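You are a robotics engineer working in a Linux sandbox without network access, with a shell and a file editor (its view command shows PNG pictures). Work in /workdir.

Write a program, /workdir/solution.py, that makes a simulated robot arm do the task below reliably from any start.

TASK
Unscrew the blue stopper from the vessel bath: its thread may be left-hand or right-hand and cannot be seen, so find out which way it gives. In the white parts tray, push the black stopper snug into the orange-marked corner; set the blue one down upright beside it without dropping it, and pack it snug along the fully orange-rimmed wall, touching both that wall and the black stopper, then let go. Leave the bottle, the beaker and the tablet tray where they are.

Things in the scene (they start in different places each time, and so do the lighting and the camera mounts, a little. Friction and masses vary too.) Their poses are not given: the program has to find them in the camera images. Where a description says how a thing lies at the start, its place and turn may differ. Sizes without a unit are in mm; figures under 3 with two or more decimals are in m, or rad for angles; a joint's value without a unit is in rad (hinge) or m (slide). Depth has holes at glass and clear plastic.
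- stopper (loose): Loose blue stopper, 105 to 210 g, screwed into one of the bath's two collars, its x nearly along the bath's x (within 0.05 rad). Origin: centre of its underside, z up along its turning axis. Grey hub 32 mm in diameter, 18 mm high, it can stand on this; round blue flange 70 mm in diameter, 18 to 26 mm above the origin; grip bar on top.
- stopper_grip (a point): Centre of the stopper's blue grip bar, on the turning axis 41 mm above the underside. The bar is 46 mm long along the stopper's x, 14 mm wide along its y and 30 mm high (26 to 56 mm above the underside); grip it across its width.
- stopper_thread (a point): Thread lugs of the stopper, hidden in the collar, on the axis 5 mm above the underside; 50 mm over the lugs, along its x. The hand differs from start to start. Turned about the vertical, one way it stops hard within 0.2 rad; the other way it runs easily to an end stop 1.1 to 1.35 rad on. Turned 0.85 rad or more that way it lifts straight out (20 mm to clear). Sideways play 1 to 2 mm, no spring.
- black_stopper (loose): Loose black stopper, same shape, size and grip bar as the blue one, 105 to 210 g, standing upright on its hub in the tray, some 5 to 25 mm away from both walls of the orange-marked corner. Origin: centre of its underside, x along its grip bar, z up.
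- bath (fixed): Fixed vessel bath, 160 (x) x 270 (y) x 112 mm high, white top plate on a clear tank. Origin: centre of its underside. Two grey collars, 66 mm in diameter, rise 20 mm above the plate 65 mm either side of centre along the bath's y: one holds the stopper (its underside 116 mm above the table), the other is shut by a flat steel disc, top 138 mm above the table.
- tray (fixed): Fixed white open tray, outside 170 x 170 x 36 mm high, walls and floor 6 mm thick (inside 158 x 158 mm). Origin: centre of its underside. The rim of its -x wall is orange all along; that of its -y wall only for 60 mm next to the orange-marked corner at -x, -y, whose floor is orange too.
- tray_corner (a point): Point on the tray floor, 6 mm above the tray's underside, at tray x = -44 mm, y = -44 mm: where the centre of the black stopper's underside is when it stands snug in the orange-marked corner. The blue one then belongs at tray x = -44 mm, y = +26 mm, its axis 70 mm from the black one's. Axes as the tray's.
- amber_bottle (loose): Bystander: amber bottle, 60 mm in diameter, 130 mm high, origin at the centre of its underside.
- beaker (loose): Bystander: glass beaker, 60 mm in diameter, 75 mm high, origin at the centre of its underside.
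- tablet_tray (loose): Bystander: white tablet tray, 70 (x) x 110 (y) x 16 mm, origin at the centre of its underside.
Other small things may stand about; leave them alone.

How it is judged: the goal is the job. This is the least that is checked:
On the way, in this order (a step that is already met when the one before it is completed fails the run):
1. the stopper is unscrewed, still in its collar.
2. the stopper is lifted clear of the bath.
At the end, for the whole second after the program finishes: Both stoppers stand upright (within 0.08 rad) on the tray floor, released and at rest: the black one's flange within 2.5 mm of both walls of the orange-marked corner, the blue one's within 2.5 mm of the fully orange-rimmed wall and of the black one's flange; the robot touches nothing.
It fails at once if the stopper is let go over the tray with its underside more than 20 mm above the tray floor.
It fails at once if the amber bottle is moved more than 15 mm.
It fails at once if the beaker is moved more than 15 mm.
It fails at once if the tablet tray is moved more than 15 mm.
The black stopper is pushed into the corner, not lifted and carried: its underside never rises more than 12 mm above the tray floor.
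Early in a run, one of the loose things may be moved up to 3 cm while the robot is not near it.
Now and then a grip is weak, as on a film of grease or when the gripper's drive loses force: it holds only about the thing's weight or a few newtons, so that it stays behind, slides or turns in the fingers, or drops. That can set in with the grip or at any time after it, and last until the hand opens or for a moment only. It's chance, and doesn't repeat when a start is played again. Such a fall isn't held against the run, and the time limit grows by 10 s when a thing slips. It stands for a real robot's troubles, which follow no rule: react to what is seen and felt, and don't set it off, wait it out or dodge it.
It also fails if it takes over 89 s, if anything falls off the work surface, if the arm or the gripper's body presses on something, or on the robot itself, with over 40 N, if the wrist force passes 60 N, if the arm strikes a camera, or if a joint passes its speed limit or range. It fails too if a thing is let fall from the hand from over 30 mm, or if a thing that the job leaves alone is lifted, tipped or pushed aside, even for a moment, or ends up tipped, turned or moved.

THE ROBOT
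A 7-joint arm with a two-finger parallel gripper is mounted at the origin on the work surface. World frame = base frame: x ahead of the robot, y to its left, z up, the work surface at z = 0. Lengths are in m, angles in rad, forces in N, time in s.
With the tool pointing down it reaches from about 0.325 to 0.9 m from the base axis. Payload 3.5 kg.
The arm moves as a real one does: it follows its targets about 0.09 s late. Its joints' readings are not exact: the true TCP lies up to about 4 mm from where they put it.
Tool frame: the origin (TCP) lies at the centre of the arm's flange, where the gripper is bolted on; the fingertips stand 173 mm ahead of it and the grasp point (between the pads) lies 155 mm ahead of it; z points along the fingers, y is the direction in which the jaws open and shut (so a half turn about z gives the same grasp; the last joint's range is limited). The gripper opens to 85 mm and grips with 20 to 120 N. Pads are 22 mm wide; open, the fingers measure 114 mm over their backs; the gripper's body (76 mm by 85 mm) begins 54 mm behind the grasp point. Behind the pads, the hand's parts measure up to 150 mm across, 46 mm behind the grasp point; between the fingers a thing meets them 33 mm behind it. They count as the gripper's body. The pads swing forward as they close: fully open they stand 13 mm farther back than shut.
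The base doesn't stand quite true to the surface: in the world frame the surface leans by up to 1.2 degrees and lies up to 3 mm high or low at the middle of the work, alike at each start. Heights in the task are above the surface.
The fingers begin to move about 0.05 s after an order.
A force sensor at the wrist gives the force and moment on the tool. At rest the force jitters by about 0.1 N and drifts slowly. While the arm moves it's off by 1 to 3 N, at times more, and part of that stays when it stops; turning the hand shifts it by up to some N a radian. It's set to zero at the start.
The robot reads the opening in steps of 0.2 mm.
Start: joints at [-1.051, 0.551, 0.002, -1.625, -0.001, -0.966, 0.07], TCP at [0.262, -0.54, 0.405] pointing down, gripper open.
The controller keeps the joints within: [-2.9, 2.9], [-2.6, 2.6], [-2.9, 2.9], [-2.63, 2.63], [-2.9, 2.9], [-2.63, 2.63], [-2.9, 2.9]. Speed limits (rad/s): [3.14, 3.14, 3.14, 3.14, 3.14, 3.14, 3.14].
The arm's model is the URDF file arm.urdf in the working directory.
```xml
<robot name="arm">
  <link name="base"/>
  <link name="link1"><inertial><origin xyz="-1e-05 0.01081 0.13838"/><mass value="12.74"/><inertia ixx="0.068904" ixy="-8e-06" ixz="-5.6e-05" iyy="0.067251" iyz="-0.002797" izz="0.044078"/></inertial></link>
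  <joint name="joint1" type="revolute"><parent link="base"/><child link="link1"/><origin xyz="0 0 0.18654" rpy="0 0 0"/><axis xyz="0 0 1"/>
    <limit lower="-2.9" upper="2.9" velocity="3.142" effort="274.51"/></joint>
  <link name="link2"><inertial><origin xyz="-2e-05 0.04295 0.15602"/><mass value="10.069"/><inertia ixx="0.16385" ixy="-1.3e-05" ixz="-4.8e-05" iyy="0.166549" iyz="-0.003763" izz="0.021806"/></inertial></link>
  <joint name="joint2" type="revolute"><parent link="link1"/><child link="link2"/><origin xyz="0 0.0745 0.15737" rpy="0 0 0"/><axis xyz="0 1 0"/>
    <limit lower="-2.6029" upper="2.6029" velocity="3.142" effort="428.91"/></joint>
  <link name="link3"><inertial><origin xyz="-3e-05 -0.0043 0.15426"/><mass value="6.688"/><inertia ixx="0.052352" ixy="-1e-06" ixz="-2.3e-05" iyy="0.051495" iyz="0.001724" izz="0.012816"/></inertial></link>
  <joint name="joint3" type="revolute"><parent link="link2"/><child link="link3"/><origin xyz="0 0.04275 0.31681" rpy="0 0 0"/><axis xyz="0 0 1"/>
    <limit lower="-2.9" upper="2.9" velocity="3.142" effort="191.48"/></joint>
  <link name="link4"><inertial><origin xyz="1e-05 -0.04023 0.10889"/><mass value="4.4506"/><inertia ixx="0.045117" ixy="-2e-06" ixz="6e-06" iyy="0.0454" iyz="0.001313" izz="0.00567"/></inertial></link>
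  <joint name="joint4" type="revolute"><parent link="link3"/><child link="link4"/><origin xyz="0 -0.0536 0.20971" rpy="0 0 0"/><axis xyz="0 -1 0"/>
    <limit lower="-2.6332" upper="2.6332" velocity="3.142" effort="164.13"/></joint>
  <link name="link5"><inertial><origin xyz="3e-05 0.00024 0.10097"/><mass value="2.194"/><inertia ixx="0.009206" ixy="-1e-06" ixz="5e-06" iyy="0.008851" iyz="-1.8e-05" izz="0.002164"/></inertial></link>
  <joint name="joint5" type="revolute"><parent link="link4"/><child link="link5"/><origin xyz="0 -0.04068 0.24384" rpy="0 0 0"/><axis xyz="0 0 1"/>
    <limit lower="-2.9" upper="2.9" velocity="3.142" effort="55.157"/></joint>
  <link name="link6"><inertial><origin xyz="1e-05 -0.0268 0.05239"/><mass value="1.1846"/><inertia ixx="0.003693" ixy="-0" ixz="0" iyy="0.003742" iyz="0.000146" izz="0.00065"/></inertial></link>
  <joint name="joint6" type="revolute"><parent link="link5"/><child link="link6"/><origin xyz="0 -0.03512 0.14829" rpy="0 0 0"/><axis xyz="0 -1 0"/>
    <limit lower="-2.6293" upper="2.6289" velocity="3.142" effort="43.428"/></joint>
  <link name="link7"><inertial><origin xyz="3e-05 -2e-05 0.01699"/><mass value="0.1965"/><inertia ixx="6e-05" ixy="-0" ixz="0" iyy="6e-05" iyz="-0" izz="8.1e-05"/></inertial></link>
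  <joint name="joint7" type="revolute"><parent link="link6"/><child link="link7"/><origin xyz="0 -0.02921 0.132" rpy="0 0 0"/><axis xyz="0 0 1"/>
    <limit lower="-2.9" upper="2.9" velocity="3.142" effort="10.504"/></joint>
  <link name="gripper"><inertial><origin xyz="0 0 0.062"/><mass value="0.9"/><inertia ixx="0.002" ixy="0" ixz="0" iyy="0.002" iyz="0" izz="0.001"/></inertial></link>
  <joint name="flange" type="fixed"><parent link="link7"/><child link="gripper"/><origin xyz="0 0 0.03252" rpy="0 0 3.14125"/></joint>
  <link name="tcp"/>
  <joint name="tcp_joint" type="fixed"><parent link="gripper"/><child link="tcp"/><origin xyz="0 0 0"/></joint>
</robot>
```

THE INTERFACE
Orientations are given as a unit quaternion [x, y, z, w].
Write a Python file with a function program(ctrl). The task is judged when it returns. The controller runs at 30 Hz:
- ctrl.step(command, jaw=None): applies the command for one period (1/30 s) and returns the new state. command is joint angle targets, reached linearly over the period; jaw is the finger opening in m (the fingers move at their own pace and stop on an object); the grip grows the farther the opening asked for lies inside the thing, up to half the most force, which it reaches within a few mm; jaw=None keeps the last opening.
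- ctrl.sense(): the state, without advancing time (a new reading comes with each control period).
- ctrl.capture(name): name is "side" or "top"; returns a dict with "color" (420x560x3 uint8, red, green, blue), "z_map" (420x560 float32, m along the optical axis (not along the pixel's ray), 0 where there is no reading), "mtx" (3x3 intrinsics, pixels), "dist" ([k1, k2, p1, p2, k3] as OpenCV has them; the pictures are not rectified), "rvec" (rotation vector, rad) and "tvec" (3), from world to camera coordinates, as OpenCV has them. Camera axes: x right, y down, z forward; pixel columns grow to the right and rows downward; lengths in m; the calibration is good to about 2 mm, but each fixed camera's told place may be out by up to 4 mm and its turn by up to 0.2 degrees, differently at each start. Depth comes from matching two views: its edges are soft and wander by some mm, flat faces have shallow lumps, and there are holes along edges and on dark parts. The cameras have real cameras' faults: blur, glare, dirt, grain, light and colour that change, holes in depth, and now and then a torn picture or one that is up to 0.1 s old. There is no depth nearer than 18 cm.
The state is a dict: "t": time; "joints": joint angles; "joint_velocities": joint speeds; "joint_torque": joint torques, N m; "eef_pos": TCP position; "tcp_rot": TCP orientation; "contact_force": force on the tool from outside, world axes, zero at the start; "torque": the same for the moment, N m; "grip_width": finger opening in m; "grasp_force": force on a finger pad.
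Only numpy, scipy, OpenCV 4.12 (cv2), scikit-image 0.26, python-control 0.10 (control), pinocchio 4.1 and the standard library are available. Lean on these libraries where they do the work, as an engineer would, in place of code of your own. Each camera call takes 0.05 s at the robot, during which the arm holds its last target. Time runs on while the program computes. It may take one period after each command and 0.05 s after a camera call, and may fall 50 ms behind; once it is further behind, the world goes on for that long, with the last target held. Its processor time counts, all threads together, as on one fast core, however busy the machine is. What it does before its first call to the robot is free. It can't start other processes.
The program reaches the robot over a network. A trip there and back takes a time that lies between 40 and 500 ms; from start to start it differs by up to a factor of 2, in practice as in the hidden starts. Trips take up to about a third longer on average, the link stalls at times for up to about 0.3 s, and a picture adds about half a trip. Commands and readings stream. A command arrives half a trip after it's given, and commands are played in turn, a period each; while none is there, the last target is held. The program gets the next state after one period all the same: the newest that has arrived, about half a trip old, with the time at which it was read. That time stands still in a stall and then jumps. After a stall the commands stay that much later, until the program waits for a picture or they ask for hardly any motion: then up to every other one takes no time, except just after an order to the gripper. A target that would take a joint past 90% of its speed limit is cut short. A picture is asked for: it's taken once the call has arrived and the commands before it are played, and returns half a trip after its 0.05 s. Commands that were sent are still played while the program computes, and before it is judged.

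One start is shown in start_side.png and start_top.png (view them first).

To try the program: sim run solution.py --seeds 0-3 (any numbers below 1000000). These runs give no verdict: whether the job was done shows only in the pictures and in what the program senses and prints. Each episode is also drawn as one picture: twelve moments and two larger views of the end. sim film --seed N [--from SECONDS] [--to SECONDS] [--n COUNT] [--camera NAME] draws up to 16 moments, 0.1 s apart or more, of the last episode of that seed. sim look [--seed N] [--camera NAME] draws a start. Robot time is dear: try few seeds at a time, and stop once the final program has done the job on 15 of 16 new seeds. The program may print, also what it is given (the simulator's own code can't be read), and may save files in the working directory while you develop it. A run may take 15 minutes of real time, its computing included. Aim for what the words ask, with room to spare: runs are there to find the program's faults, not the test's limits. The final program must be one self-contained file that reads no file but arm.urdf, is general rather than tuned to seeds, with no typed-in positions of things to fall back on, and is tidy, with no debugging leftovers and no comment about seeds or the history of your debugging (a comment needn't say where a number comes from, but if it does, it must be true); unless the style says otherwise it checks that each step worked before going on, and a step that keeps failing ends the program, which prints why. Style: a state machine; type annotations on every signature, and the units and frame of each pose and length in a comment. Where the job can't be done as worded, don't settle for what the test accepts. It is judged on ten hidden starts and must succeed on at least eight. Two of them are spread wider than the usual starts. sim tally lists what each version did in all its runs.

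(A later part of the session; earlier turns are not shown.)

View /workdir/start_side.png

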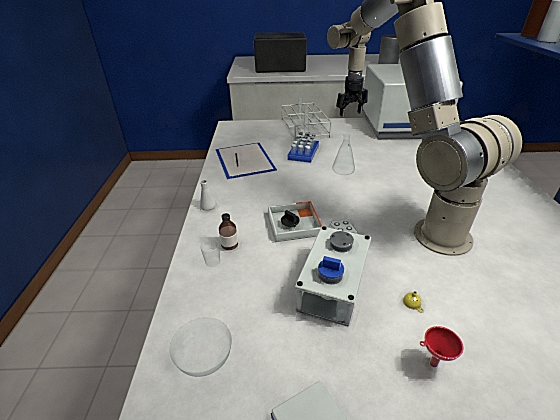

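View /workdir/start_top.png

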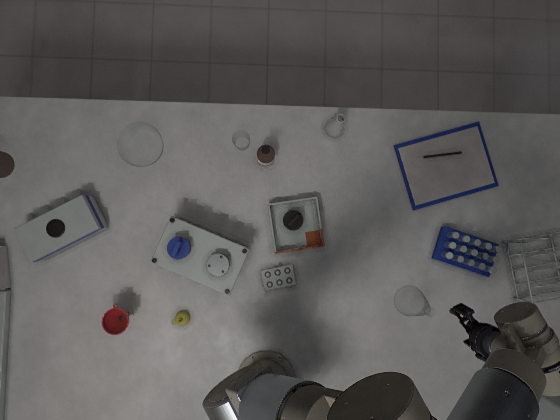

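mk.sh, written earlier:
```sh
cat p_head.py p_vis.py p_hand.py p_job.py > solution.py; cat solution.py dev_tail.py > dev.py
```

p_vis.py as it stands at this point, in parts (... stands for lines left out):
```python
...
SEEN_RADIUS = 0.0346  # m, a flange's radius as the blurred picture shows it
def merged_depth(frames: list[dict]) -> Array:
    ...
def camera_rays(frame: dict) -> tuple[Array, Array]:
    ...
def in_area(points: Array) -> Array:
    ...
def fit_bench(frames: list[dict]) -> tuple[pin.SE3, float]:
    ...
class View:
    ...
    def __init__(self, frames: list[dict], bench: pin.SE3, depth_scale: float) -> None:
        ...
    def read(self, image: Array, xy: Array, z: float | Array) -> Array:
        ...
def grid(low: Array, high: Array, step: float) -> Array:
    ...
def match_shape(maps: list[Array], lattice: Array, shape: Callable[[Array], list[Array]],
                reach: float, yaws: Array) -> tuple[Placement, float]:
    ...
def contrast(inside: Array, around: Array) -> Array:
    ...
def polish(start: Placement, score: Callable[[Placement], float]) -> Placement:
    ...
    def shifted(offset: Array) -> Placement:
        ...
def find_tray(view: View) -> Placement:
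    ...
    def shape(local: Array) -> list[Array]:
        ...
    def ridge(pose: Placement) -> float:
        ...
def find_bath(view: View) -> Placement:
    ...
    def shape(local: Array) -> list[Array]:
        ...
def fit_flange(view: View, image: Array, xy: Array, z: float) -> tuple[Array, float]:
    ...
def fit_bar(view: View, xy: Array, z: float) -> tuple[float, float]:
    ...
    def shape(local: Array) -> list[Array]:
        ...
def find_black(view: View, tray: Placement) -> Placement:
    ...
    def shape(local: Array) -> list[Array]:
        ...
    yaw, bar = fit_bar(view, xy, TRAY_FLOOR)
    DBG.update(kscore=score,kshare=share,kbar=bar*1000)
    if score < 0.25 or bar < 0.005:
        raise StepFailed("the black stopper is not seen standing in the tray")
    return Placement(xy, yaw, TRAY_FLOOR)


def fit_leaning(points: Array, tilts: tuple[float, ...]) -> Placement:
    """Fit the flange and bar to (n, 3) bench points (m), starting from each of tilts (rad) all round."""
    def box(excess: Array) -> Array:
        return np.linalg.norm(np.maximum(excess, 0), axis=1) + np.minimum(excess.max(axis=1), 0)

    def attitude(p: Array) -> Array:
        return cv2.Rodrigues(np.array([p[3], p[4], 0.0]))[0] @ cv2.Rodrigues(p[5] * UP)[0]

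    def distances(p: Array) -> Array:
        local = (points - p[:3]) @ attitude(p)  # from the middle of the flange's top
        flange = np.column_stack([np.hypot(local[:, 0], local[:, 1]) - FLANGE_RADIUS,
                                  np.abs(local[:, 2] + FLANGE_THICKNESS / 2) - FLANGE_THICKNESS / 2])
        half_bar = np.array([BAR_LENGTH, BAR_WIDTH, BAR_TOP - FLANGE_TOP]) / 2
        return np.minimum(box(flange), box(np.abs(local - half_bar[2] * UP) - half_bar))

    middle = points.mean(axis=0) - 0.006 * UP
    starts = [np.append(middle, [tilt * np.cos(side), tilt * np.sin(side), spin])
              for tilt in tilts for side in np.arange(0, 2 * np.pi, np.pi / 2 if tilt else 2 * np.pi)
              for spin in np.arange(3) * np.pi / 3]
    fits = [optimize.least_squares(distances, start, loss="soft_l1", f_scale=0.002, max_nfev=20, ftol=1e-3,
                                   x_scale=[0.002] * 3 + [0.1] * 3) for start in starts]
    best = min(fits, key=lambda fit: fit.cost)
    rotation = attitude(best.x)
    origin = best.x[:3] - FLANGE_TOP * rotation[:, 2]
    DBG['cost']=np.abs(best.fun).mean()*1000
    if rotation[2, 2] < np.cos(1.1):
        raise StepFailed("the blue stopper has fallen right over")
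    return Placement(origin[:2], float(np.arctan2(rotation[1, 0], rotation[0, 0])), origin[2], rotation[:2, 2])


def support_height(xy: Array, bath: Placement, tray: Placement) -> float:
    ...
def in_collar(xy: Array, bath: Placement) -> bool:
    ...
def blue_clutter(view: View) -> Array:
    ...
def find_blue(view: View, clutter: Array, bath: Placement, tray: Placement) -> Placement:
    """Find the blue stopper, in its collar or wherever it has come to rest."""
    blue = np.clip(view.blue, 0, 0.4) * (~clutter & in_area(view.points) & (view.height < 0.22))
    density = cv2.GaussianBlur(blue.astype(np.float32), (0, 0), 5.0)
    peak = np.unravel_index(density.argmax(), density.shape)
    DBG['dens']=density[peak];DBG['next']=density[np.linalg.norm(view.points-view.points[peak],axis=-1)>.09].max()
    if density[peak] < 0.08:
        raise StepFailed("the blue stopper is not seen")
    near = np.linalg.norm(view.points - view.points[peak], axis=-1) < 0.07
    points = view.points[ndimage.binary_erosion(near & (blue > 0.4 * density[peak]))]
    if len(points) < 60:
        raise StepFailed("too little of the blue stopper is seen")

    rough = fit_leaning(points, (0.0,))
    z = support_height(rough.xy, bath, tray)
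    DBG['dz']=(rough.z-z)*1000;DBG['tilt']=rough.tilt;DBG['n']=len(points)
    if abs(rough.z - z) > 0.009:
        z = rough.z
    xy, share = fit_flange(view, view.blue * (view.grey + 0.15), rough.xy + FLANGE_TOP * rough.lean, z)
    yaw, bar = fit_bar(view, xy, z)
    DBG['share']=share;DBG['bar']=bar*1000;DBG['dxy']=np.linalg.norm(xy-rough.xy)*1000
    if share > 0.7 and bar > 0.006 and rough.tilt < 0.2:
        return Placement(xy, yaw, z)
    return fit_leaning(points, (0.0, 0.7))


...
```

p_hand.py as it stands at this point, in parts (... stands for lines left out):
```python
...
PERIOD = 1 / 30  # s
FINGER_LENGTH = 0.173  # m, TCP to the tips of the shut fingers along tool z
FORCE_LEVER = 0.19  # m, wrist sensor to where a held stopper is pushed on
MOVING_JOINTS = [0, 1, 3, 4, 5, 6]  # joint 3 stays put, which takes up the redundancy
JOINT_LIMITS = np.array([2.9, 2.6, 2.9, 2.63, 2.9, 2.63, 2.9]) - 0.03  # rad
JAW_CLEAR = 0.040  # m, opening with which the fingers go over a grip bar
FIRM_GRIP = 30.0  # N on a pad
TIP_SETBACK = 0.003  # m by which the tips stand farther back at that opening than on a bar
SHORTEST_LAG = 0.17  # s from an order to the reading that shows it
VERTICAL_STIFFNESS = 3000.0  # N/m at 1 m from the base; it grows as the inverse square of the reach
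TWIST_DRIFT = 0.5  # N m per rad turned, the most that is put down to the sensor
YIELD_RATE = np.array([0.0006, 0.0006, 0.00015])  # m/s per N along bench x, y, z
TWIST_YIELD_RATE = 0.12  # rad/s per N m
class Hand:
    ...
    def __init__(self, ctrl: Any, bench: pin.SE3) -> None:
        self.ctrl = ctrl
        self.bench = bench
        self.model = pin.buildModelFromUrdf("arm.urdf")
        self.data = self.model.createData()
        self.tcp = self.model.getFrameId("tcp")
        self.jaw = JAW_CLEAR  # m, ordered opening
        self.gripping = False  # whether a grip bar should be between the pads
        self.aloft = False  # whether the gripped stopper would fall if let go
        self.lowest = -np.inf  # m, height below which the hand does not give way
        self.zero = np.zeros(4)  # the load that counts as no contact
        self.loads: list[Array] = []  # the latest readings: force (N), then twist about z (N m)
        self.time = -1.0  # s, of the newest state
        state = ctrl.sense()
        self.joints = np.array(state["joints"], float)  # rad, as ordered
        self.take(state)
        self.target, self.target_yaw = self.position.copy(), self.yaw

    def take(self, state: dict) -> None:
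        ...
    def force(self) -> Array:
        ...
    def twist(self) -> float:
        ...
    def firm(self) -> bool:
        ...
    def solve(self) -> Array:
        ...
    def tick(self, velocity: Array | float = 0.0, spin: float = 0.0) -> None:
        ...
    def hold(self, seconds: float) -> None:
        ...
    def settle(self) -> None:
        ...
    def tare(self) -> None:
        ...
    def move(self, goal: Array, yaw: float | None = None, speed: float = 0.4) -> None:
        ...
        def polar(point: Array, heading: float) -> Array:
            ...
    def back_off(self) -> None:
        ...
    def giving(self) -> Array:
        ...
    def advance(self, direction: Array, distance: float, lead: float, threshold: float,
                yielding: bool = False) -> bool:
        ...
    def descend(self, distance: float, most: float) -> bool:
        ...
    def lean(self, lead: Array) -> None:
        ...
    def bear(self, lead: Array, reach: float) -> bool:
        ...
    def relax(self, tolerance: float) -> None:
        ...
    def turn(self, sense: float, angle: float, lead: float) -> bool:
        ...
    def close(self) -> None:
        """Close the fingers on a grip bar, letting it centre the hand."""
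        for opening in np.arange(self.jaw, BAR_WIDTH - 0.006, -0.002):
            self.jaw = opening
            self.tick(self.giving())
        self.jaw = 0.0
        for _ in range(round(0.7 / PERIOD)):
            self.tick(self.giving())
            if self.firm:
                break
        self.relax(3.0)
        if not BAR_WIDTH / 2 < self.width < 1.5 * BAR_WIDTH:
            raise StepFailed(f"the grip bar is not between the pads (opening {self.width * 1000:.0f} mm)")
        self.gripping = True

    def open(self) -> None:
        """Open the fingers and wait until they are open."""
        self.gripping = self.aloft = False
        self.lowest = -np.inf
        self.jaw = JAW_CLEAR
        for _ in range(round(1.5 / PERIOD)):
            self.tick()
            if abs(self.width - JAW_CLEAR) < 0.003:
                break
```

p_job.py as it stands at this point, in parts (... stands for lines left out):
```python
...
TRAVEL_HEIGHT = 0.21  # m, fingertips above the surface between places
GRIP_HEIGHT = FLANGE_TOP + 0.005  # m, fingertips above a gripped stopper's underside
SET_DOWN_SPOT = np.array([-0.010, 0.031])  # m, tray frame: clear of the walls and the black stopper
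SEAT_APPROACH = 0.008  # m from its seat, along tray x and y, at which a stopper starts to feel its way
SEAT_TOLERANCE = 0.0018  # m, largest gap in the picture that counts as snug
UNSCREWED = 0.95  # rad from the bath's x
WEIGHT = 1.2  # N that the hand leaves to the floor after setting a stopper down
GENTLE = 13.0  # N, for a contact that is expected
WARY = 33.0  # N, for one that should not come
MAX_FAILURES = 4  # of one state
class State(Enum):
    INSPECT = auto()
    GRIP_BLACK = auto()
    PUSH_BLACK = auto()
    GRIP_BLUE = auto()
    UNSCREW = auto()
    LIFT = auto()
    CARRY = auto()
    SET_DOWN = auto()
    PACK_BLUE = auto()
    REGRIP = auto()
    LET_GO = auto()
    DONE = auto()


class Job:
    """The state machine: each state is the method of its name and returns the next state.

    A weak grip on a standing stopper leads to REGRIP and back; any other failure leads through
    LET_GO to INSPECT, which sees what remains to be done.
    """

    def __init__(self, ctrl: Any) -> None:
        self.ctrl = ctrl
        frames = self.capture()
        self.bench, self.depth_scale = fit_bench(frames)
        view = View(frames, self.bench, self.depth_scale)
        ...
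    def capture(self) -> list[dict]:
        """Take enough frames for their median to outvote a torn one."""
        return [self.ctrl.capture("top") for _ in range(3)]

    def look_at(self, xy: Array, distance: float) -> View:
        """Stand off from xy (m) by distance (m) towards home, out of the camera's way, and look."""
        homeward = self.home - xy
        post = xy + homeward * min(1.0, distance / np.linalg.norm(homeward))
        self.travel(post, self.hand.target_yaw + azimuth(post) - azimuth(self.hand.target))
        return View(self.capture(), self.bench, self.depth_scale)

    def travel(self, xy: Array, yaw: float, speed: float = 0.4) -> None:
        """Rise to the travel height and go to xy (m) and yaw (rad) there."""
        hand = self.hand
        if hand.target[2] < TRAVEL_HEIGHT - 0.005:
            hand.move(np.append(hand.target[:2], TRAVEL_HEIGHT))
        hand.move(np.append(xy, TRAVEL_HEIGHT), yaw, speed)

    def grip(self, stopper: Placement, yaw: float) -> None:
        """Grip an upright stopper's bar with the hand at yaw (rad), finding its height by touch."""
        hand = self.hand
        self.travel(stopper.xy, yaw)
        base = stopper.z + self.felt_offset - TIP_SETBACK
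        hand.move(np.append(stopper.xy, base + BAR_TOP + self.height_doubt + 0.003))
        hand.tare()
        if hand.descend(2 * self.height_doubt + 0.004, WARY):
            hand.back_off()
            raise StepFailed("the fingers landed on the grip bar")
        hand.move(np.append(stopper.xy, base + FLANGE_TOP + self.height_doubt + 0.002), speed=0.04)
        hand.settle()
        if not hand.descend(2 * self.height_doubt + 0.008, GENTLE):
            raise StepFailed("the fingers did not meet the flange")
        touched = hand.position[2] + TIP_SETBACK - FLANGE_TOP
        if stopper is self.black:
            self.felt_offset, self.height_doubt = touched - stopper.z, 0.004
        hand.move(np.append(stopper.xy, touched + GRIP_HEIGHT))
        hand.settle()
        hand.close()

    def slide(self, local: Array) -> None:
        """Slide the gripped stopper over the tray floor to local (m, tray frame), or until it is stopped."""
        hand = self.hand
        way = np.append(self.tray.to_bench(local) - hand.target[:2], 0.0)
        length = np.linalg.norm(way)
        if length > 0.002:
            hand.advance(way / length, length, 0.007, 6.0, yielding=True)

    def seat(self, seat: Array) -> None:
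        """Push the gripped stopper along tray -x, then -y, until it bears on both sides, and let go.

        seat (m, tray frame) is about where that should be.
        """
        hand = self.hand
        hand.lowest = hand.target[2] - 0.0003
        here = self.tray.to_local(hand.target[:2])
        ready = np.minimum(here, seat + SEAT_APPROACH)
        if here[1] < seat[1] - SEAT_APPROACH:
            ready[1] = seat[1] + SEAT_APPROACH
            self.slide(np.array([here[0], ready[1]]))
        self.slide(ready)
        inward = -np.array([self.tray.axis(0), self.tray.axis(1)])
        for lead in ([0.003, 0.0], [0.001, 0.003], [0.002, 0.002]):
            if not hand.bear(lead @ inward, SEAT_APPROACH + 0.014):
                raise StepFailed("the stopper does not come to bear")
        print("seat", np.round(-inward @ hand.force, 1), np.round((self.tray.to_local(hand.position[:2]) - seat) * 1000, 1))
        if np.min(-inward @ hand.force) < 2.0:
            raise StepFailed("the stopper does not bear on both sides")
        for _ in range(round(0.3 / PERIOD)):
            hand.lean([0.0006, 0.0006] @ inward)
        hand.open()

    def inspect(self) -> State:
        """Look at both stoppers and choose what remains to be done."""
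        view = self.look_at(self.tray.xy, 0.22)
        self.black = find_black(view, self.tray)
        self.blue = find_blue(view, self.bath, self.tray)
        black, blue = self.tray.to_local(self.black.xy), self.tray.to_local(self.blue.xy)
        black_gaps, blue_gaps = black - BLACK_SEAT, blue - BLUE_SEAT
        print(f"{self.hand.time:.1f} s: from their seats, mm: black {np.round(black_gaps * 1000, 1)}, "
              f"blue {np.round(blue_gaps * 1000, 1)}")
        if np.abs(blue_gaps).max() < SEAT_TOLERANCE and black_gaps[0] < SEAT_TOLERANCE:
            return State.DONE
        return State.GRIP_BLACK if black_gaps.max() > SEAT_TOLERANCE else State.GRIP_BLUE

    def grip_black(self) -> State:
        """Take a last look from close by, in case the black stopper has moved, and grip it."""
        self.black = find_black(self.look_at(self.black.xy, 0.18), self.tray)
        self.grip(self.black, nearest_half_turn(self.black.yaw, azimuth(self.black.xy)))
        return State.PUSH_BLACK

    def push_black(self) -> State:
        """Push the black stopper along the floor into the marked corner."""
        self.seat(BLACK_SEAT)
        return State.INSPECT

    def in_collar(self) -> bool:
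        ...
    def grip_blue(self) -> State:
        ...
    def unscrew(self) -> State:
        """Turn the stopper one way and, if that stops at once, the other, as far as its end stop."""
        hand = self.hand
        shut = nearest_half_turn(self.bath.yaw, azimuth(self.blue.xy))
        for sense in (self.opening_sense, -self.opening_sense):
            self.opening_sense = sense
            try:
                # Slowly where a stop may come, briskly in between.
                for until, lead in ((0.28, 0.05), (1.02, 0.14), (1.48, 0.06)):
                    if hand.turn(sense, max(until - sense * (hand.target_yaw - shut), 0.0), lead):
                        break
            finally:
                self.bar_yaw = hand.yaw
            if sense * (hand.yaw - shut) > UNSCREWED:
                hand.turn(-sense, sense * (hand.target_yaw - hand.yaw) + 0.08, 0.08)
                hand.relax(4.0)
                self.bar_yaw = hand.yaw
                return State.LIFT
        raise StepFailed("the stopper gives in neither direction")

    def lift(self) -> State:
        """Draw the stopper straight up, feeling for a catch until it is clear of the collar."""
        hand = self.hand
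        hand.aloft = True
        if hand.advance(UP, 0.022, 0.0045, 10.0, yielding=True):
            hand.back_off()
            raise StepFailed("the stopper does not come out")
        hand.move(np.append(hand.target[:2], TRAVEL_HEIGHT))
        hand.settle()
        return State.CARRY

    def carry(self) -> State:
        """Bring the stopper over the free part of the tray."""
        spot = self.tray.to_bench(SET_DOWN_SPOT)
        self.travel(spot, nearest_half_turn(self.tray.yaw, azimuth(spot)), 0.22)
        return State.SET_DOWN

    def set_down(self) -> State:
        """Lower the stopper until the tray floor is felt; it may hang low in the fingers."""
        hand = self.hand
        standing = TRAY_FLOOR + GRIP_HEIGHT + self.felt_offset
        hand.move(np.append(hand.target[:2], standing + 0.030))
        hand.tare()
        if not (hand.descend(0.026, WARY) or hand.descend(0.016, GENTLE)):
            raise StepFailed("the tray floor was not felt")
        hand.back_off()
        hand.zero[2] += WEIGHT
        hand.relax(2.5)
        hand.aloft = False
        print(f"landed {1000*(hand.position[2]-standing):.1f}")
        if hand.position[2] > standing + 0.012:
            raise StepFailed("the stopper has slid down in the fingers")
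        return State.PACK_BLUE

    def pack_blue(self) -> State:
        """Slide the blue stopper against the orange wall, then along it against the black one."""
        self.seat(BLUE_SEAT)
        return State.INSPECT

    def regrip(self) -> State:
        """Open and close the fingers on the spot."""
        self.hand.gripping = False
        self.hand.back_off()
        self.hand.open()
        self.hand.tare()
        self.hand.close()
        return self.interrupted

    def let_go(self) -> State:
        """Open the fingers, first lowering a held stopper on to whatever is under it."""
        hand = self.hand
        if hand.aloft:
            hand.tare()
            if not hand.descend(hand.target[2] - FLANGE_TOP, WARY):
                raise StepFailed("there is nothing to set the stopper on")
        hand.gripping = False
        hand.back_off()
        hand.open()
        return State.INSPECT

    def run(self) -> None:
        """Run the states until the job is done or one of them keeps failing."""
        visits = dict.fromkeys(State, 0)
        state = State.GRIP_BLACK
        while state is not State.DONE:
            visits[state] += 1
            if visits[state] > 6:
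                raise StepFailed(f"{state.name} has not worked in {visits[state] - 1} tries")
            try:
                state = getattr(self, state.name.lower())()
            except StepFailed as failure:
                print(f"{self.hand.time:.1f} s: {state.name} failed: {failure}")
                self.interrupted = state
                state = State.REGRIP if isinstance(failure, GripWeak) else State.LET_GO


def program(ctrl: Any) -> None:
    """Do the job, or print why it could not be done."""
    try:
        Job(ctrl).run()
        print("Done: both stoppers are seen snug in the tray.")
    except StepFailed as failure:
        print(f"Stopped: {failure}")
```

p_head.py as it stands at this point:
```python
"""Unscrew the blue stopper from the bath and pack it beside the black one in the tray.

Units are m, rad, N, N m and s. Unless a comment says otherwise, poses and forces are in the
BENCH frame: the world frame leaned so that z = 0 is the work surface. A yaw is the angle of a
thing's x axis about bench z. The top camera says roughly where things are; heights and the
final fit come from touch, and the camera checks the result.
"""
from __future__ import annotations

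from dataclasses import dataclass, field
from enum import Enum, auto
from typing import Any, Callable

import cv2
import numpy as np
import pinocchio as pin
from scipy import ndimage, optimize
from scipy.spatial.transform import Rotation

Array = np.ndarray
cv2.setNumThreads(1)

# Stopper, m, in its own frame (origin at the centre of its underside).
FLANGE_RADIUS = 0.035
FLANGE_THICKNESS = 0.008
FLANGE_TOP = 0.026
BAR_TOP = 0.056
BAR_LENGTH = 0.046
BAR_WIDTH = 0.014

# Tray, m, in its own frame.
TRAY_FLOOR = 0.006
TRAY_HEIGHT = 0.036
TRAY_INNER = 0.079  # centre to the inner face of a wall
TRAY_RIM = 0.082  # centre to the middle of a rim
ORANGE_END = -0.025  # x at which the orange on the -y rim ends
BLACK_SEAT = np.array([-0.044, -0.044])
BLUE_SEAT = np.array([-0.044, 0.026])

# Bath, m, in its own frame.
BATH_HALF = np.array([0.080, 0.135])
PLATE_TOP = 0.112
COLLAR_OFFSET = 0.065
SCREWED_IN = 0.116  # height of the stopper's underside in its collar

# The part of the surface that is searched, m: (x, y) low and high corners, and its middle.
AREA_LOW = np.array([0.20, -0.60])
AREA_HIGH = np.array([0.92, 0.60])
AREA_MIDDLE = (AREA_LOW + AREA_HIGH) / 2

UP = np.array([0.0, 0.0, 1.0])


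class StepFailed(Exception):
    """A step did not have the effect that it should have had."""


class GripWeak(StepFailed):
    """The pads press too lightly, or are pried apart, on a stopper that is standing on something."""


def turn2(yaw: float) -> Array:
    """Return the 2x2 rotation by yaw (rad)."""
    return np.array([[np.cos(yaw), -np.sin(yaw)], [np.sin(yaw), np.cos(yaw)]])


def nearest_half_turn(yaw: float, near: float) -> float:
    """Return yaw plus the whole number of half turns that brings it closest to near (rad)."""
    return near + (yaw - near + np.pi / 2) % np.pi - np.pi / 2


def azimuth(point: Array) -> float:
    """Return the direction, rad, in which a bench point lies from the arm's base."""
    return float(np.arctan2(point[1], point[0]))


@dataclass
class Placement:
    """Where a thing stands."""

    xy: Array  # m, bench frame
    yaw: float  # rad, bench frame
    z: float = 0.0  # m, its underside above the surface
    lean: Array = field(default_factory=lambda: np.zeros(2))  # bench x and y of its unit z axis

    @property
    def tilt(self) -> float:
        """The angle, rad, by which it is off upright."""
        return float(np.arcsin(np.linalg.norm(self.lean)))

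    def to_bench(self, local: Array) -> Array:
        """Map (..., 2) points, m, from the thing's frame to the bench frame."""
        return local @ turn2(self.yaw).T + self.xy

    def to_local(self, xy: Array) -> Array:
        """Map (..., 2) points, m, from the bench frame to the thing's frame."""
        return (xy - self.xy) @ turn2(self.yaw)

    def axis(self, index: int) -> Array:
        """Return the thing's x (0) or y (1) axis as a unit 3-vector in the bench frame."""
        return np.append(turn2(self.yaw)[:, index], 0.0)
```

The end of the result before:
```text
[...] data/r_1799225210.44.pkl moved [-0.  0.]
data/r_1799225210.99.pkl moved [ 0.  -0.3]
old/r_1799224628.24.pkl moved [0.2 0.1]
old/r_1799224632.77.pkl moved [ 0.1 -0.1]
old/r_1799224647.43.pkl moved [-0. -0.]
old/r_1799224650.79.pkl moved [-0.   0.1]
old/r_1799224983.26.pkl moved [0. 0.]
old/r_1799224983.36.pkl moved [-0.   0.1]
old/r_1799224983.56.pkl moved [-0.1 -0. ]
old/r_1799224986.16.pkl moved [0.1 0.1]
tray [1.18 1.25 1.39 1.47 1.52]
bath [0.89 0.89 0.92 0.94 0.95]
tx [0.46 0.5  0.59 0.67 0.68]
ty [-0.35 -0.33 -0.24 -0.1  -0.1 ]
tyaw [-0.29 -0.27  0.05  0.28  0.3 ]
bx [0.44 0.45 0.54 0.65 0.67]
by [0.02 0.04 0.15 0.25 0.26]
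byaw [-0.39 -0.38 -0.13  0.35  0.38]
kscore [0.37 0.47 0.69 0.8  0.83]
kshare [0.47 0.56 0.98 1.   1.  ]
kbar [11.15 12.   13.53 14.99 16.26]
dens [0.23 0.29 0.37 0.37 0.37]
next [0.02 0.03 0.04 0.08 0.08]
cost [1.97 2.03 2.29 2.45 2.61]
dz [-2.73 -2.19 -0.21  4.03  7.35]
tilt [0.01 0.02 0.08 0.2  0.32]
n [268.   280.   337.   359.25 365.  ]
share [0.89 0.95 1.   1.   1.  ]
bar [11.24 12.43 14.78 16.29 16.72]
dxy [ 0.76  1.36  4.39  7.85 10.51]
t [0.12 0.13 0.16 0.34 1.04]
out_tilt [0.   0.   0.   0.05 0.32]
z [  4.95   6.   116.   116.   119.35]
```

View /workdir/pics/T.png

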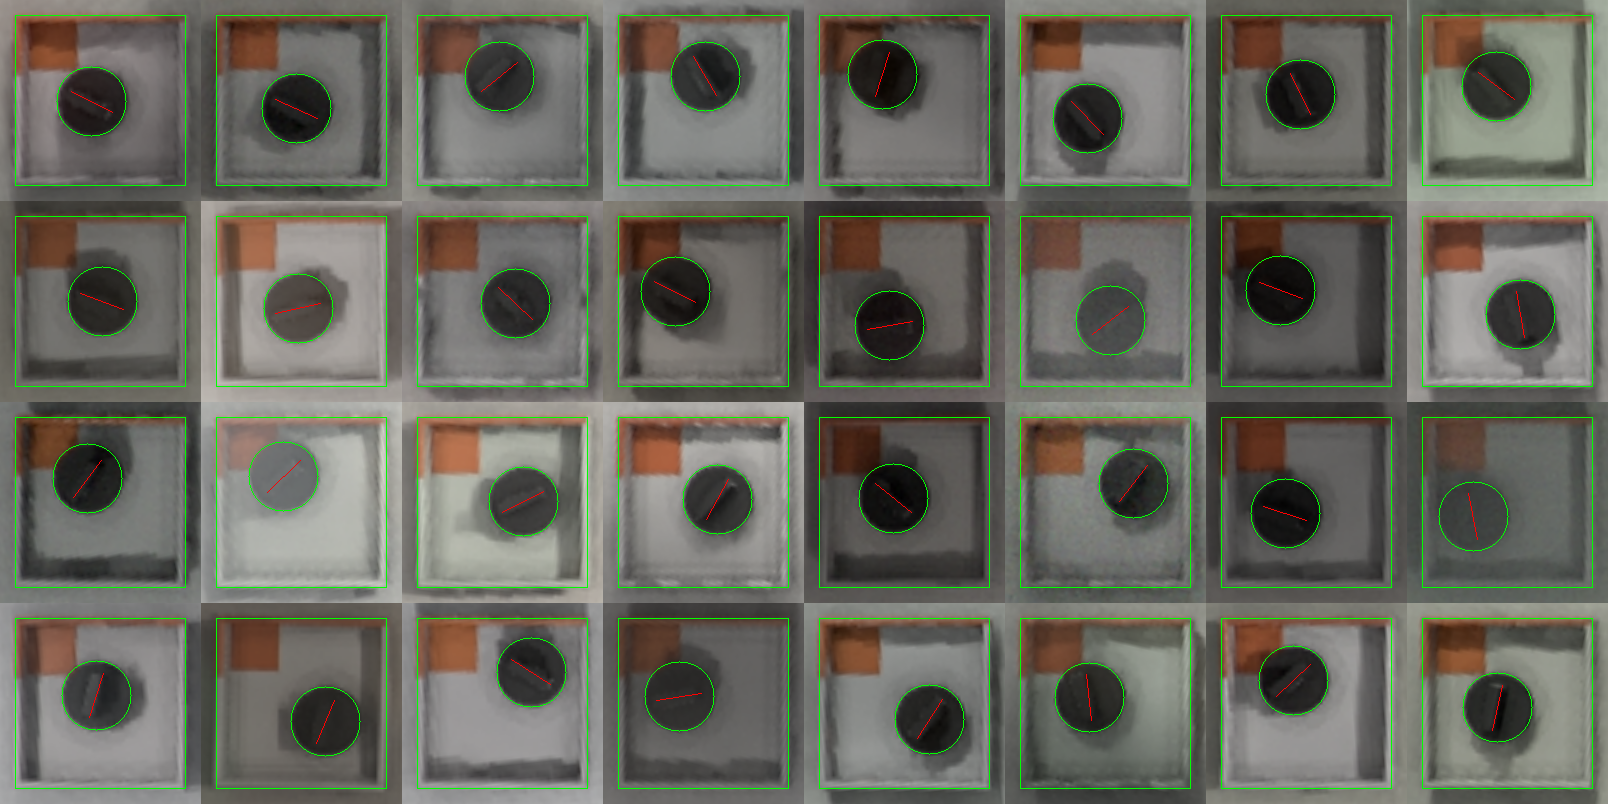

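```bash
cd /workdir; python3 - <<'E'
s=open('p_vis.py').read()
i=s.index('    rough = fit_leaning(points, (0.0,))')
s=s[:i]+'''    xy, seen_z = points[:, :2].mean(axis=0), np.median(points[:, 2]) - FLANGE_TOP - 0.003
    z = support_height(xy, bath, tray)
    DBG['dz']=(seen_z-z)*1000;DBG['n']=len(points)
    if abs(seen_z - z) > 0.009:
        z = seen_z
    xy, share = fit_flange(view, view.blue * (view.grey + 0.15), xy, z)
    yaw, bar = fit_bar(view, xy, z)
    DBG['share']=share;DBG['bar']=bar*1000;DBG['dxy']=np.linalg.norm(xy-points[:, :2].mean(axis=0))*1000
    if share > 0.75 and bar > 0.007:
        return Placement(xy, yaw, z)
    return fit_leaning(points)


def hand_fits(view: View, tips: Array, yaw: float) -> bool:
    """Tell whether the hand's body is clear of tall things with its fingertips at tips (m) and yaw (rad)."""
    tall = view.points[(view.height > tips[2] + 0.05) & (view.height < 0.25)]
    local = Placement(tips[:2], yaw).to_local(tall[:, :2])
    return np.all(np.abs(local) < HAND_HALF, axis=1).sum() < 10


DBG={}
'''
s=s.replace('''points: Array, tilts: tuple[float, ...]) -> Placement:
    """Fit the flange and bar to (n, 3) bench points (m), starting from each of tilts (rad) all round."""''','''points: Array) -> Placement:
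    """Fit the flange and bar of a stopper that may be leaning to (n, 3) bench points on them (m)."""''')
s=s.replace('''[tilt * np.cos(side), tilt * np.sin(side), spin])
              for tilt in tilts for side in np.arange(0, 2 * np.pi, np.pi / 2 if tilt else 2 * np.pi)
              for spin in np.arange(3) * np.pi / 3]''','''[0.5 * np.cos(side), 0.5 * np.sin(side), spin])
              for side in np.arange(4) * np.pi / 2 for spin in np.arange(3) * np.pi / 3]''')
s=s.replace('''shows it
''','''shows it
HAND_HALF = np.array([0.040, 0.064])  # m, half the size of the hand's body along tool x and y
''',1)
open('p_vis.py','w').write(s)

s=open('p_hand.py').read()
s=s.replace('''    def open(self) -> None:
        """Open the fingers and wait until they are open."""''','''    def open(self, opening: float = JAW_CLEAR) -> None:
        """Hold nothing, and wait until the fingers stand at opening (m)."""''').replace('''        self.jaw = JAW_CLEAR
        for''','''        self.jaw = opening
        for''').replace('abs(self.width - JAW_CLEAR)','abs(self.width - opening)')
open('p_hand.py','w').write(s)
E
cat > p_job.py <<'E'
# ----------------------------------------------------------------------------- the job

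TRAVEL_HEIGHT = 0.21  # m, fingertips above the surface between places
GRIP_HEIGHT = FLANGE_TOP + 0.005  # m, fingertips above a gripped stopper's underside
SET_DOWN_SPOT = np.array([-0.010, 0.031])  # m, tray frame: clear of the walls and the black stopper
SEAT_APPROACH = 0.008  # m from its seat, along tray x and y, at which a stopper starts to feel its way
SEEN_SNUG = 0.0018  # m, largest gap in the picture that counts as snug
FELT_SNUG = 0.004  # m, the same for a stopper that has twice been felt to bear, where touch is trusted
UNSCREWED = 0.95  # rad from the bath's x
TOPPLED = 0.5  # rad of tilt from which a stopper is righted before it is gripped
WEIGHT = 1.2  # N that the hand leaves to the floor after setting a stopper down
GENTLE = 13.0  # N, for a contact that is expected
WARY = 33.0  # N, for one that should not come
MAX_TRIES = 6  # of one step


class State(Enum):
    """The steps of the job, then those that mend a failure."""

    GRIP_BLACK = auto()
    PUSH_BLACK = auto()
    INSPECT = auto()
    GRIP_BLUE = auto()
    UNSCREW = auto()
    LIFT = auto()
    CARRY = auto()
    SET_DOWN = auto()
    PACK_BLUE = auto()
    DONE = auto()
    REGRIP = auto()
    LET_GO = auto()
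    RIGHT_BLUE = auto()


class Job:
    """The state machine: each state is the method of its name and returns the next state.

    A weak grip on a standing stopper leads to REGRIP and back; any other failure leads through
    LET_GO to INSPECT, which sees what remains to be done.
    """

    def __init__(self, ctrl: Any) -> None:
        self.ctrl = ctrl
        self.survey()
        self.hand = Hand(ctrl, self.bench)
        self.home = self.hand.target[:2].copy()  # m, where the arm is out of the camera's way
        self.felt_offset = 0.0  # m, heights as the arm feels them less the true ones
        self.opening_sense = 1.0  # the way about z in which the thread is thought to give
        self.bar_yaw = self.bath.yaw  # rad, of the blue stopper in its collar as last felt
        self.lifted = False  # whether the blue stopper has been drawn out of its collar
        self.interrupted = State.INSPECT  # the state that failed last
        self.tried: Counter[State] = Counter()
        self.passed: Counter[State] = Counter()

    def capture(self) -> list[dict]:
        """Take enough frames for their median to outvote a torn one."""
        return [self.ctrl.capture("top") for _ in range(3)]

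    def survey(self) -> None:
        """Find the surface and the things on it before the arm moves."""
        for tries_left in reversed(range(MAX_TRIES)):
            try:
                frames = self.capture()
                self.bench, self.depth_scale = fit_bench(frames)
                self.view = View(frames, self.bench, self.depth_scale)
                self.clutter = blue_clutter(self.view)
                self.tray = find_tray(self.view)
                self.bath = find_bath(self.view)
                self.black = find_black(self.view, self.tray)
                self.blue = find_blue(self.view, self.clutter, self.bath, self.tray)
                return
            except StepFailed:
                if not tries_left:
                    raise

    def look_at(self, xy: Array, distance: float) -> None:
        """Stand off from xy (m) by distance (m) towards home, out of the camera's way, and look."""
        homeward = self.home - xy
        post = xy + homeward * min(1.0, distance / np.linalg.norm(homeward))
        self.travel(post, self.hand.target_yaw + azimuth(post) - azimuth(self.hand.target))
        self.view = View(self.capture(), self.bench, self.depth_scale)

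    def travel(self, xy: Array, yaw: float, speed: float = 0.4) -> None:
        """Rise to the travel height and go to xy (m) and yaw (rad) there."""
        hand = self.hand
        if hand.target[2] < TRAVEL_HEIGHT - 0.005:
            hand.move(np.append(hand.target[:2], TRAVEL_HEIGHT))
        hand.move(np.append(xy, TRAVEL_HEIGHT), yaw, speed)

    def grip(self, stopper: Placement, yaw: float, doubt: float) -> float:
        """Grip a stopper's bar with the hand at yaw (rad), feeling for the flange with the fingertips.

        doubt (m) is how far its height may be out. Returns its underside's height as felt, m.
        """
        hand = self.hand
        xy = stopper.xy + BAR_MIDDLE * stopper.lean
        expected = stopper.z + self.felt_offset - TIP_SETBACK
        self.travel(xy, yaw)
        hand.move(np.append(xy, expected + BAR_TOP + doubt + 0.003))
        hand.tare()
        if not (hand.descend(BAR_TOP - FLANGE_TOP + 0.004, WARY) or hand.descend(2 * doubt + 0.006, GENTLE)):
            raise StepFailed("the fingers did not meet the flange")
        felt = hand.position[2] + TIP_SETBACK - FLANGE_TOP
        hand.back_off()
        if felt > stopper.z + self.felt_offset + 0.018:
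            raise StepFailed("the fingers landed on the grip bar")
        hand.move(np.append(xy, felt + GRIP_HEIGHT))
        hand.settle()
        hand.close()
        return felt

    def slide(self, local: Array) -> None:
        """Slide the gripped stopper over the tray floor to local (m, tray frame), or until it is stopped."""
        hand = self.hand
        way = np.append(self.tray.to_bench(local) - hand.target[:2], 0.0)
        length = np.linalg.norm(way)
        if length > 0.002:
            hand.advance(way / length, length, 0.007, 6.0, yielding=True)

    def seat(self, seat: Array) -> None:
        """Push the gripped stopper along tray -x, then -y, until it bears on both sides, and let go.

        seat (m, tray frame) is about where that should be.
        """
        hand = self.hand
        hand.lowest = hand.target[2] - 0.0003
        here, ready = self.tray.to_local(hand.target[:2]), seat + SEAT_APPROACH
        if np.abs(here - seat).max() > SEAT_APPROACH:
            self.slide(np.array([here[0], max(here[1], ready[1])]))
            self.slide(ready)
        inward = -np.array([self.tray.axis(0), self.tray.axis(1)])
        for lead in ([0.003, 0.0], [0.001, 0.003], [0.002, 0.002]):  # m along tray -x and -y
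            if not hand.bear(lead @ inward, SEAT_APPROACH + 0.014):
                raise StepFailed("the stopper does not come to bear")
        if np.min(-inward @ hand.force) < 2.0:
            raise StepFailed("the stopper does not bear on both sides")
        for _ in range(round(0.3 / PERIOD)):
            hand.lean([0.0006, 0.0006] @ inward)
        hand.open()

    def grip_black(self) -> State:
        """Take a last look from close by, in case the black stopper has moved, and grip it."""
        self.look_at(self.black.xy, 0.18)
        self.black = find_black(self.view, self.tray)
        felt = self.grip(self.black, nearest_half_turn(self.black.yaw, azimuth(self.black.xy)), 0.008)
        self.felt_offset = float(np.clip(felt - TRAY_FLOOR, -0.008, 0.008))
        return State.PUSH_BLACK

    def push_black(self) -> State:
        """Push the black stopper along the floor into the marked corner."""
        self.seat(BLACK_SEAT)
        return State.INSPECT

    def inspect(self) -> State:
        """Look at both stoppers and choose what remains to be done."""
        self.look_at(self.tray.xy, np.inf if self.interrupted is State.INSPECT and self.tried[State.LET_GO] else 0.22)
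        self.blue = find_blue(self.view, self.clutter, self.bath, self.tray)
        print(self.blue, self.blue.tilt, {k:round(float(x),2) for k,x in DBG.items()})
        if self.blue.tilt > TOPPLED and self.tried[State.RIGHT_BLUE] < 2:
            return State.RIGHT_BLUE
        if self.blue.tilt > 0:
            return State.GRIP_BLUE
        self.black = find_black(self.view, self.tray)
        black_gaps = self.tray.to_local(self.black.xy) - BLACK_SEAT
        blue_gaps = self.tray.to_local(self.blue.xy) - BLUE_SEAT
        print(f"{self.hand.time:.1f} s: off their seats along tray x, y (mm): "
              f"black {np.round(black_gaps * 1000, 1)}, blue {np.round(blue_gaps * 1000, 1)}")
        black_limit, blue_limit = (FELT_SNUG if self.passed[state] >= 2 else SEEN_SNUG
                                   for state in (State.PUSH_BLACK, State.PACK_BLUE))
        # The blue one's place along the wall includes the black one's gap, and is seen better.
        if blue_gaps.min() > -0.005 and blue_gaps.max() < blue_limit and black_gaps[0] < black_limit:
            return State.DONE
        return State.GRIP_BLACK if black_gaps.max() > black_limit else State.GRIP_BLUE

    def grip_blue(self) -> State:
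        """Grip the blue stopper in its collar, or wherever it has been left."""
        blue = self.blue
        supported = blue.z == support_height(blue.xy, self.bath, self.tray)
        doubt = 0.004 if supported else 0.010
        if in_collar(blue.xy, self.bath) and (supported or not self.lifted):
            if self.lifted and abs(nearest_half_turn(blue.yaw - self.bar_yaw, 0.0)) > 0.35:
                self.bar_yaw = blue.yaw
            shut = nearest_half_turn(self.bath.yaw, azimuth(blue.xy))
            self.grip(blue, nearest_half_turn(self.bar_yaw, shut), doubt)
            return State.UNSCREW
        yaw = nearest_half_turn(blue.yaw, azimuth(blue.xy))
        if not hand_fits(self.view, np.append(blue.xy, blue.z + GRIP_HEIGHT), yaw):
            raise StepFailed("there is no room for the hand at the blue stopper")
        self.grip(blue, yaw, doubt)
        return State.PACK_BLUE if blue.z == TRAY_FLOOR else State.LIFT

    def unscrew(self) -> State:
        """Turn the stopper one way and, if that stops at once, the other, as far as its end stop."""
        hand = self.hand
        shut = nearest_half_turn(self.bath.yaw, azimuth(self.blue.xy))
        for sense in (self.opening_sense, -self.opening_sense):
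            self.opening_sense = sense
            wrist_room = JOINT_LIMITS[6] - 0.1 - sense * (shut - azimuth(self.blue.xy))
            try:
                # Slowly where a stop may come, briskly in between (rad from shut, rad of lead).
                for until, lead in ((0.28, 0.05), (1.02, 0.14), (min(1.48, wrist_room), 0.06)):
                    if hand.turn(sense, max(until - sense * (hand.target_yaw - shut), 0.0), lead):
                        break
            finally:
                self.bar_yaw = hand.yaw
            if sense * (hand.yaw - shut) > UNSCREWED:
                hand.turn(-sense, sense * (hand.target_yaw - hand.yaw) + 0.08, 0.08)
                hand.relax(4.0)
                self.bar_yaw = hand.yaw
                return State.LIFT
        raise StepFailed("the stopper gives in neither direction")

    def lift(self) -> State:
        """Draw the stopper straight up, feeling for a catch until it is clear of the collar."""
        hand = self.hand
        hand.aloft = self.lifted = True
        if hand.advance(UP, 0.022, 0.0045, 10.0, yielding=True):
            hand.back_off()
            raise StepFailed("the stopper does not come out")
        if hand.firm:
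            hand.move(np.append(hand.target[:2], TRAVEL_HEIGHT))
            hand.settle()
        if not hand.firm:
            raise StepFailed("the grip is too weak to carry the stopper")
        return State.CARRY

    def carry(self) -> State:
        """Bring the stopper over the free part of the tray."""
        spot = self.tray.to_bench(SET_DOWN_SPOT)
        self.travel(spot, nearest_half_turn(self.tray.yaw, azimuth(spot)), 0.22)
        return State.SET_DOWN

    def set_down(self) -> State:
        """Lower the stopper until the tray floor is felt; it may hang low in the fingers."""
        hand = self.hand
        standing = TRAY_FLOOR + GRIP_HEIGHT + self.felt_offset
        hand.move(np.append(hand.target[:2], standing + 0.030))
        hand.tare()
        if not (hand.descend(0.026, WARY) or hand.descend(0.016, GENTLE)):
            raise StepFailed("the tray floor was not felt")
        hand.back_off()
        hand.zero[2] += WEIGHT
        hand.relax(2.5)
        hand.aloft = False
        if hand.position[2] > standing + 0.012 or self.blue.tilt > 0:
            raise StepFailed("the stopper sits badly in the fingers")
        return State.PACK_BLUE

    def pack_blue(self) -> State:
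        """Slide the blue stopper against the orange wall, then along it against the black one."""
        self.seat(BLUE_SEAT)
        return State.INSPECT

    def regrip(self) -> State:
        """Open and close the fingers on the spot."""
        self.hand.gripping = False
        self.hand.back_off()
        self.hand.open()
        self.hand.tare()
        self.hand.close()
        return self.interrupted

    def let_go(self) -> State:
        """Open the fingers, first lowering a held stopper on to whatever is under it."""
        hand = self.hand
        if hand.aloft:
            hand.tare()
            if not hand.descend(hand.target[2] - FLANGE_TOP + 0.01, WARY):
                raise StepFailed("there is nothing to set the stopper on")
        hand.gripping = False
        hand.back_off()
        hand.open()
        return State.INSPECT

    def right_blue(self) -> State:
        """Tip a toppled stopper back on to its hub by pressing the high edge of its flange down."""
        hand, blue = self.hand, self.blue
        outward = np.append(-blue.lean / np.linalg.norm(blue.lean), 0.0)
        cos, sin = np.cos(blue.tilt), np.sin(blue.tilt)
        edge = (np.append(blue.xy, blue.z + self.felt_offset) + (FLANGE_RADIUS * cos - FLANGE_TOP * sin) * outward
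                + (FLANGE_RADIUS * sin + FLANGE_TOP * cos) * UP)
        yaw = nearest_half_turn(azimuth(outward), azimuth(edge))
        if not hand_fits(self.view, edge + 0.022 * outward - 0.02 * UP, yaw):
            raise StepFailed("there is no room for the hand to right the blue stopper")
        self.travel(edge[:2], yaw)
        hand.open(0.0)
        hand.move(edge + 0.016 * UP)
        hand.tare()
        if not hand.descend(0.019, WARY):
            hand.advance(0.8 * outward - 0.6 * UP, 0.028, 0.003, 5.0)
        hand.back_off()
        hand.advance(0.6 * outward + 0.8 * UP, 0.030, 0.005, 8.0)
        hand.move(np.append(hand.target[:2], TRAVEL_HEIGHT))
        hand.open()
        return State.INSPECT

    def run(self) -> None:
        """Run the states until the job is done or one of them keeps failing."""
        state, trouble = State.GRIP_BLACK, "it had no effect"
        while state is not State.DONE:
            if self.tried[state] >= MAX_TRIES * (3 if state is State.INSPECT else 1):
                raise StepFailed(f"{state.name} was tried {self.tried[state]} times; last trouble: {trouble}")
            self.tried[state] += 1
            try:
                following = getattr(self, state.name.lower())()
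                self.passed[state] += 1
            except StepFailed as failure:
                print(f"{self.hand.time:.1f} s: {state.name} failed: {failure}")
                self.interrupted, trouble = state, str(failure)
                following = State.REGRIP if isinstance(failure, GripWeak) else State.LET_GO
            state = following


def program(ctrl: Any) -> None:
    """Do the job, or print why it could not be done."""
    try:
        Job(ctrl).run()
        print("Done: both stoppers are seen snug in the tray.")
    except StepFailed as failure:
        print(f"Stopped: {failure}")
E
sed -i 's/^from dataclasses/from collections import Counter\nfrom dataclasses/; s/^BAR_TOP = 0.056/BAR_MIDDLE = 0.041\nBAR_TOP = 0.056/' p_head.py
sed -i 's/self.interrupted = State.INSPECT  # the state that failed last/self.interrupted = State.DONE  # the state that failed last, if any has/; s/np.inf if self.interrupted is State.INSPECT and self.tried\[State.LET_GO\] else 0.22/np.inf if self.interrupted is State.INSPECT else 0.22/' p_job.py
cat > stage.py <<'E'

# development only: leave the blue stopper somewhere awkward once, then let the program recover
_carry=Job.carry;_solve=Hand.solve
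def solve(h):
    tool=Rotation.from_rotvec(getattr(h,'tiltv',np.zeros(3))).as_matrix()@Rotation.from_euler("xz",[np.pi,h.target_yaw]).as_matrix()
    goal=h.bench*pin.SE3(tool,h.target-FINGER_LENGTH*tool[:,2]);q=h.joints.copy()
    for _ in range(3):
        J=pin.computeFrameJacobian(h.model,h.data,q,h.tcp,pin.LOCAL);pin.framesForwardKinematics(h.model,h.data,q)
        q[MOVING_JOINTS]+=np.linalg.solve(J[:,MOVING_JOINTS],pin.log(h.data.oMf[h.tcp].actInv(goal)).vector)
    return q
Hand.solve=solve
def tilt_to(h,v):
    v0=getattr(h,'tiltv',np.zeros(3))
    for u in np.linspace(0,1,35): h.tiltv=v0+(v-v0)*u*u*(3-2*u);h.tick()
def carry(self):
    if getattr(self,'staged',0): return _carry(self)
    self.staged=1;h=self.hand;tilt=np.zeros(3);yaw=h.target_yaw
    if MODE=='perch': xy=h.target[:2];z=.132;yaw=nearest_half_turn(self.bath.yaw,0)+.1
    elif MODE=='plate': xy=self.bath.to_bench(np.array([-.05,0]));z=.112;yaw=.5
    elif MODE=='rim': xy=self.tray.to_bench(np.array([.053,.02]));z=.012
    else:
        if MODE.startswith('tray'): xy=self.tray.to_bench(np.array([.02,.025]));z=.006
        else:
            L=grid(np.array([.42,-.4]),np.array([.66,.45]),.02).reshape(-1,2);P=self.view.points[(self.view.height>.012)&(self.view.height<.22)&in_area(self.view.points)][:,:2]
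            xy=L[np.argmax([np.linalg.norm(P-p,axis=1).min() for p in L])];z=0.
        yaw=azimuth(xy)+float(MODE.split(':')[1]);a=azimuth(xy)-np.pi/2;tilt=.66*np.array([np.cos(a),np.sin(a),0])
    self.travel(xy,yaw,.22);tilt_to(h,tilt);h.move(np.append(xy,z+.052));h.tare();h.descend(.045,WARY);h.back_off();h.open();h.hold(.3)
    print('staged at',h.position,'lean',Rotation.from_rotvec(tilt).apply(UP),'yaw',yaw,h.time)
    h.move(h.target+.05*Rotation.from_rotvec(tilt).apply(UP));h.move(np.append(h.target[:2],.21));tilt_to(h,np.zeros(3))
    return State.INSPECT
Job.carry=carry
E
cat > st.sh <<'E'
# usage: st.sh mode seed
f=st_$2.py; (cat dev.py; echo "MODE='$1'"; cat stage.py) > $f; sim run $f --seeds $2 > st_$2.log; rm $f; echo "== $1"; cat st_$2.log; rm st_$2.log
E
python3 t1.py | grep -v moved; sh mk.sh; mv data/r_* old;  sh st.sh perch 20; sh st.sh table:0.8 21
```

```text
tray [1.18 1.25 1.39 1.47 1.52]
bath [0.89 0.89 0.92 0.94 0.95]
tx [0.46 0.5  0.59 0.67 0.68]
ty [-0.35 -0.33 -0.24 -0.1  -0.1 ]
tyaw [-0.29 -0.27  0.05  0.28  0.3 ]
bx [0.44 0.45 0.54 0.65 0.67]
by [0.02 0.04 0.15 0.25 0.26]
byaw [-0.39 -0.38 -0.13  0.35  0.38]
kscore [0.37 0.47 0.69 0.8  0.83]
kshare [0.47 0.56 0.98 1.   1.  ]
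kbar [11.15 12.   13.53 14.99 16.26]
dens [0.23 0.29 0.37 0.37 0.37]
next [0.02 0.03 0.04 0.08 0.08]
dz [-4.3  -3.41 -1.33  0.7   1.09]
n [268.   280.   337.   359.25 365.  ]
share [0.91 0.94 1.   1.   1.  ]
bar [11.24 12.43 14.77 16.29 16.72]
dxy [0.16 0.48 1.71 3.02 3.75]
t [0.05 0.06 0.07 0.09 0.1 ]
out_tilt [0. 0. 0. 0. 0.]
z [  6.   6. 116. 116. 116.]
== perch
seed 20: ran (66.35 s, 0.8 s of it while the program computed)
  peaks (forces smoothed over 0.04 s; joint_speed as a share of its limit): {'wrist_N': 22.11, 'joint_speed': 0.71}
  printed:
    Placement(xy=array([0.4992363 , 0.10445642]), yaw=0.0, z=0.116, lean=array([0., 0.])) 0.0 {'tray': 1.41, 'bath': 0.92, 'kscore': 0.66, 'kshare': 0.94, 'kbar': 14.03, 'dens': 0.37, 'next': 0.08, 'dz': -2.24, 'n': 355.0, 'share': 1.0, 'bar': 15.89, 'dxy': 0.78}
    17.6 s: off their seats along tray x, y (mm): black [-2.3 -2.6], blue [113.3 360.2]
    staged at [0.49992878 0.10673513 0.15930488] lean [0. 0. 1.] yaw 0.12706929209821008 37.2333
    Placement(xy=array([0.5005754 , 0.10283624]), yaw=0.20943951023931956, z=np.float64(0.12765827645364783), lean=array([0., 0.])) 0.0 {'tray': 1.41, 'bath': 0.92, 'kscore': 0.53, 'kshare': 0.41, 'kbar': 13.33, 'dens': 0.37, 'next': 0.12, 'dz': 11.66, 'n': 353.0, 'share': 1.0, 'bar': 16.44, 'dxy': 1.29}
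    40.9 s: off their seats along tray x, y (mm): black [-2.3 -2.4], blue [114.4 358.4]
    Placement(xy=array([ 0.43210993, -0.2666434 ]), yaw=0.0, z=0.006, lean=array([0., 0.])) 0.0 {'tray': 1.41, 'bath': 0.92, 'kscore': 0.52, 'kshare': 0.31, 'kbar': 14.06, 'dens': 0.36, 'next': 0.09, 'dz': 0.41, 'n': 302.0, 'share': 0.98, 'bar': 12.16, 'dxy': 2.5}
    64.3 s: off their seats along tray x, y (mm): black [-2.1 -2.6], blue [0.1 0.5]
    Done: both stoppers are seen snug in the tray.
    weak [] [] 0
    grip_black@0.7 push_black@10.7 inspect@15.8 grip_blue@18.2 unscrew@25.4 lift@28.9 carry@31.1 inspect@39.2 grip_blue@41.5 lift@49.8 carry@51.6 set_down@53.3 pack_blue@58.3 inspect@62.4
    data/r_1799225726.15.pkl offset -3.3
seed 20 drawn, picture: /workdir/pics/film_63_20.png
1 run
== table:0.8
seed 21: ran (36.7 s, 0.71 s of it while the program computed)
  peaks (forces smoothed over 0.04 s; joint_speed as a share of its limit): {'wrist_N': 14.38, 'joint_speed': 0.72}
  printed:
    Placement(xy=array([0.52372835, 0.18846261]), yaw=2.722713633111154, z=0.116, lean=array([0., 0.])) 0.0 {'tray': 1.49, 'bath': 0.92, 'kscore': 0.77, 'kshare': 1.0, 'kbar': 14.67, 'dens': 0.37, 'next': 0.07, 'dz': -1.94, 'n': 362.0, 'share': 1.0, 'bar': 15.75, 'dxy': 1.95}
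    17.3 s: off their seats along tray x, y (mm): black [-0.9 -0.2], blue [-121.2  427.8]
    35.3 s: CARRY failed: the arm cannot follow
    35.3 s: LET_GO failed: the arm cannot follow
    35.3 s: LET_GO failed: the arm cannot follow
    35.3 s: LET_GO failed: the arm cannot follow
    35.3 s: LET_GO failed: the arm cannot follow
    35.3 s: LET_GO failed: the arm cannot follow
    35.3 s: LET_GO failed: the arm cannot follow
    Stopped: LET_GO was tried 6 times; last trouble: the arm cannot follow
    weak [] [] 0
    grip_black@0.9 push_black@9.8 inspect@15.5 grip_blue@17.9 unscrew@25.5 lift@30.6 carry@32.5
    data/r_1799225781.29.pkl offset -2.3
seed 21 drawn, picture: /workdir/pics/film_64_21.png
1 run
```

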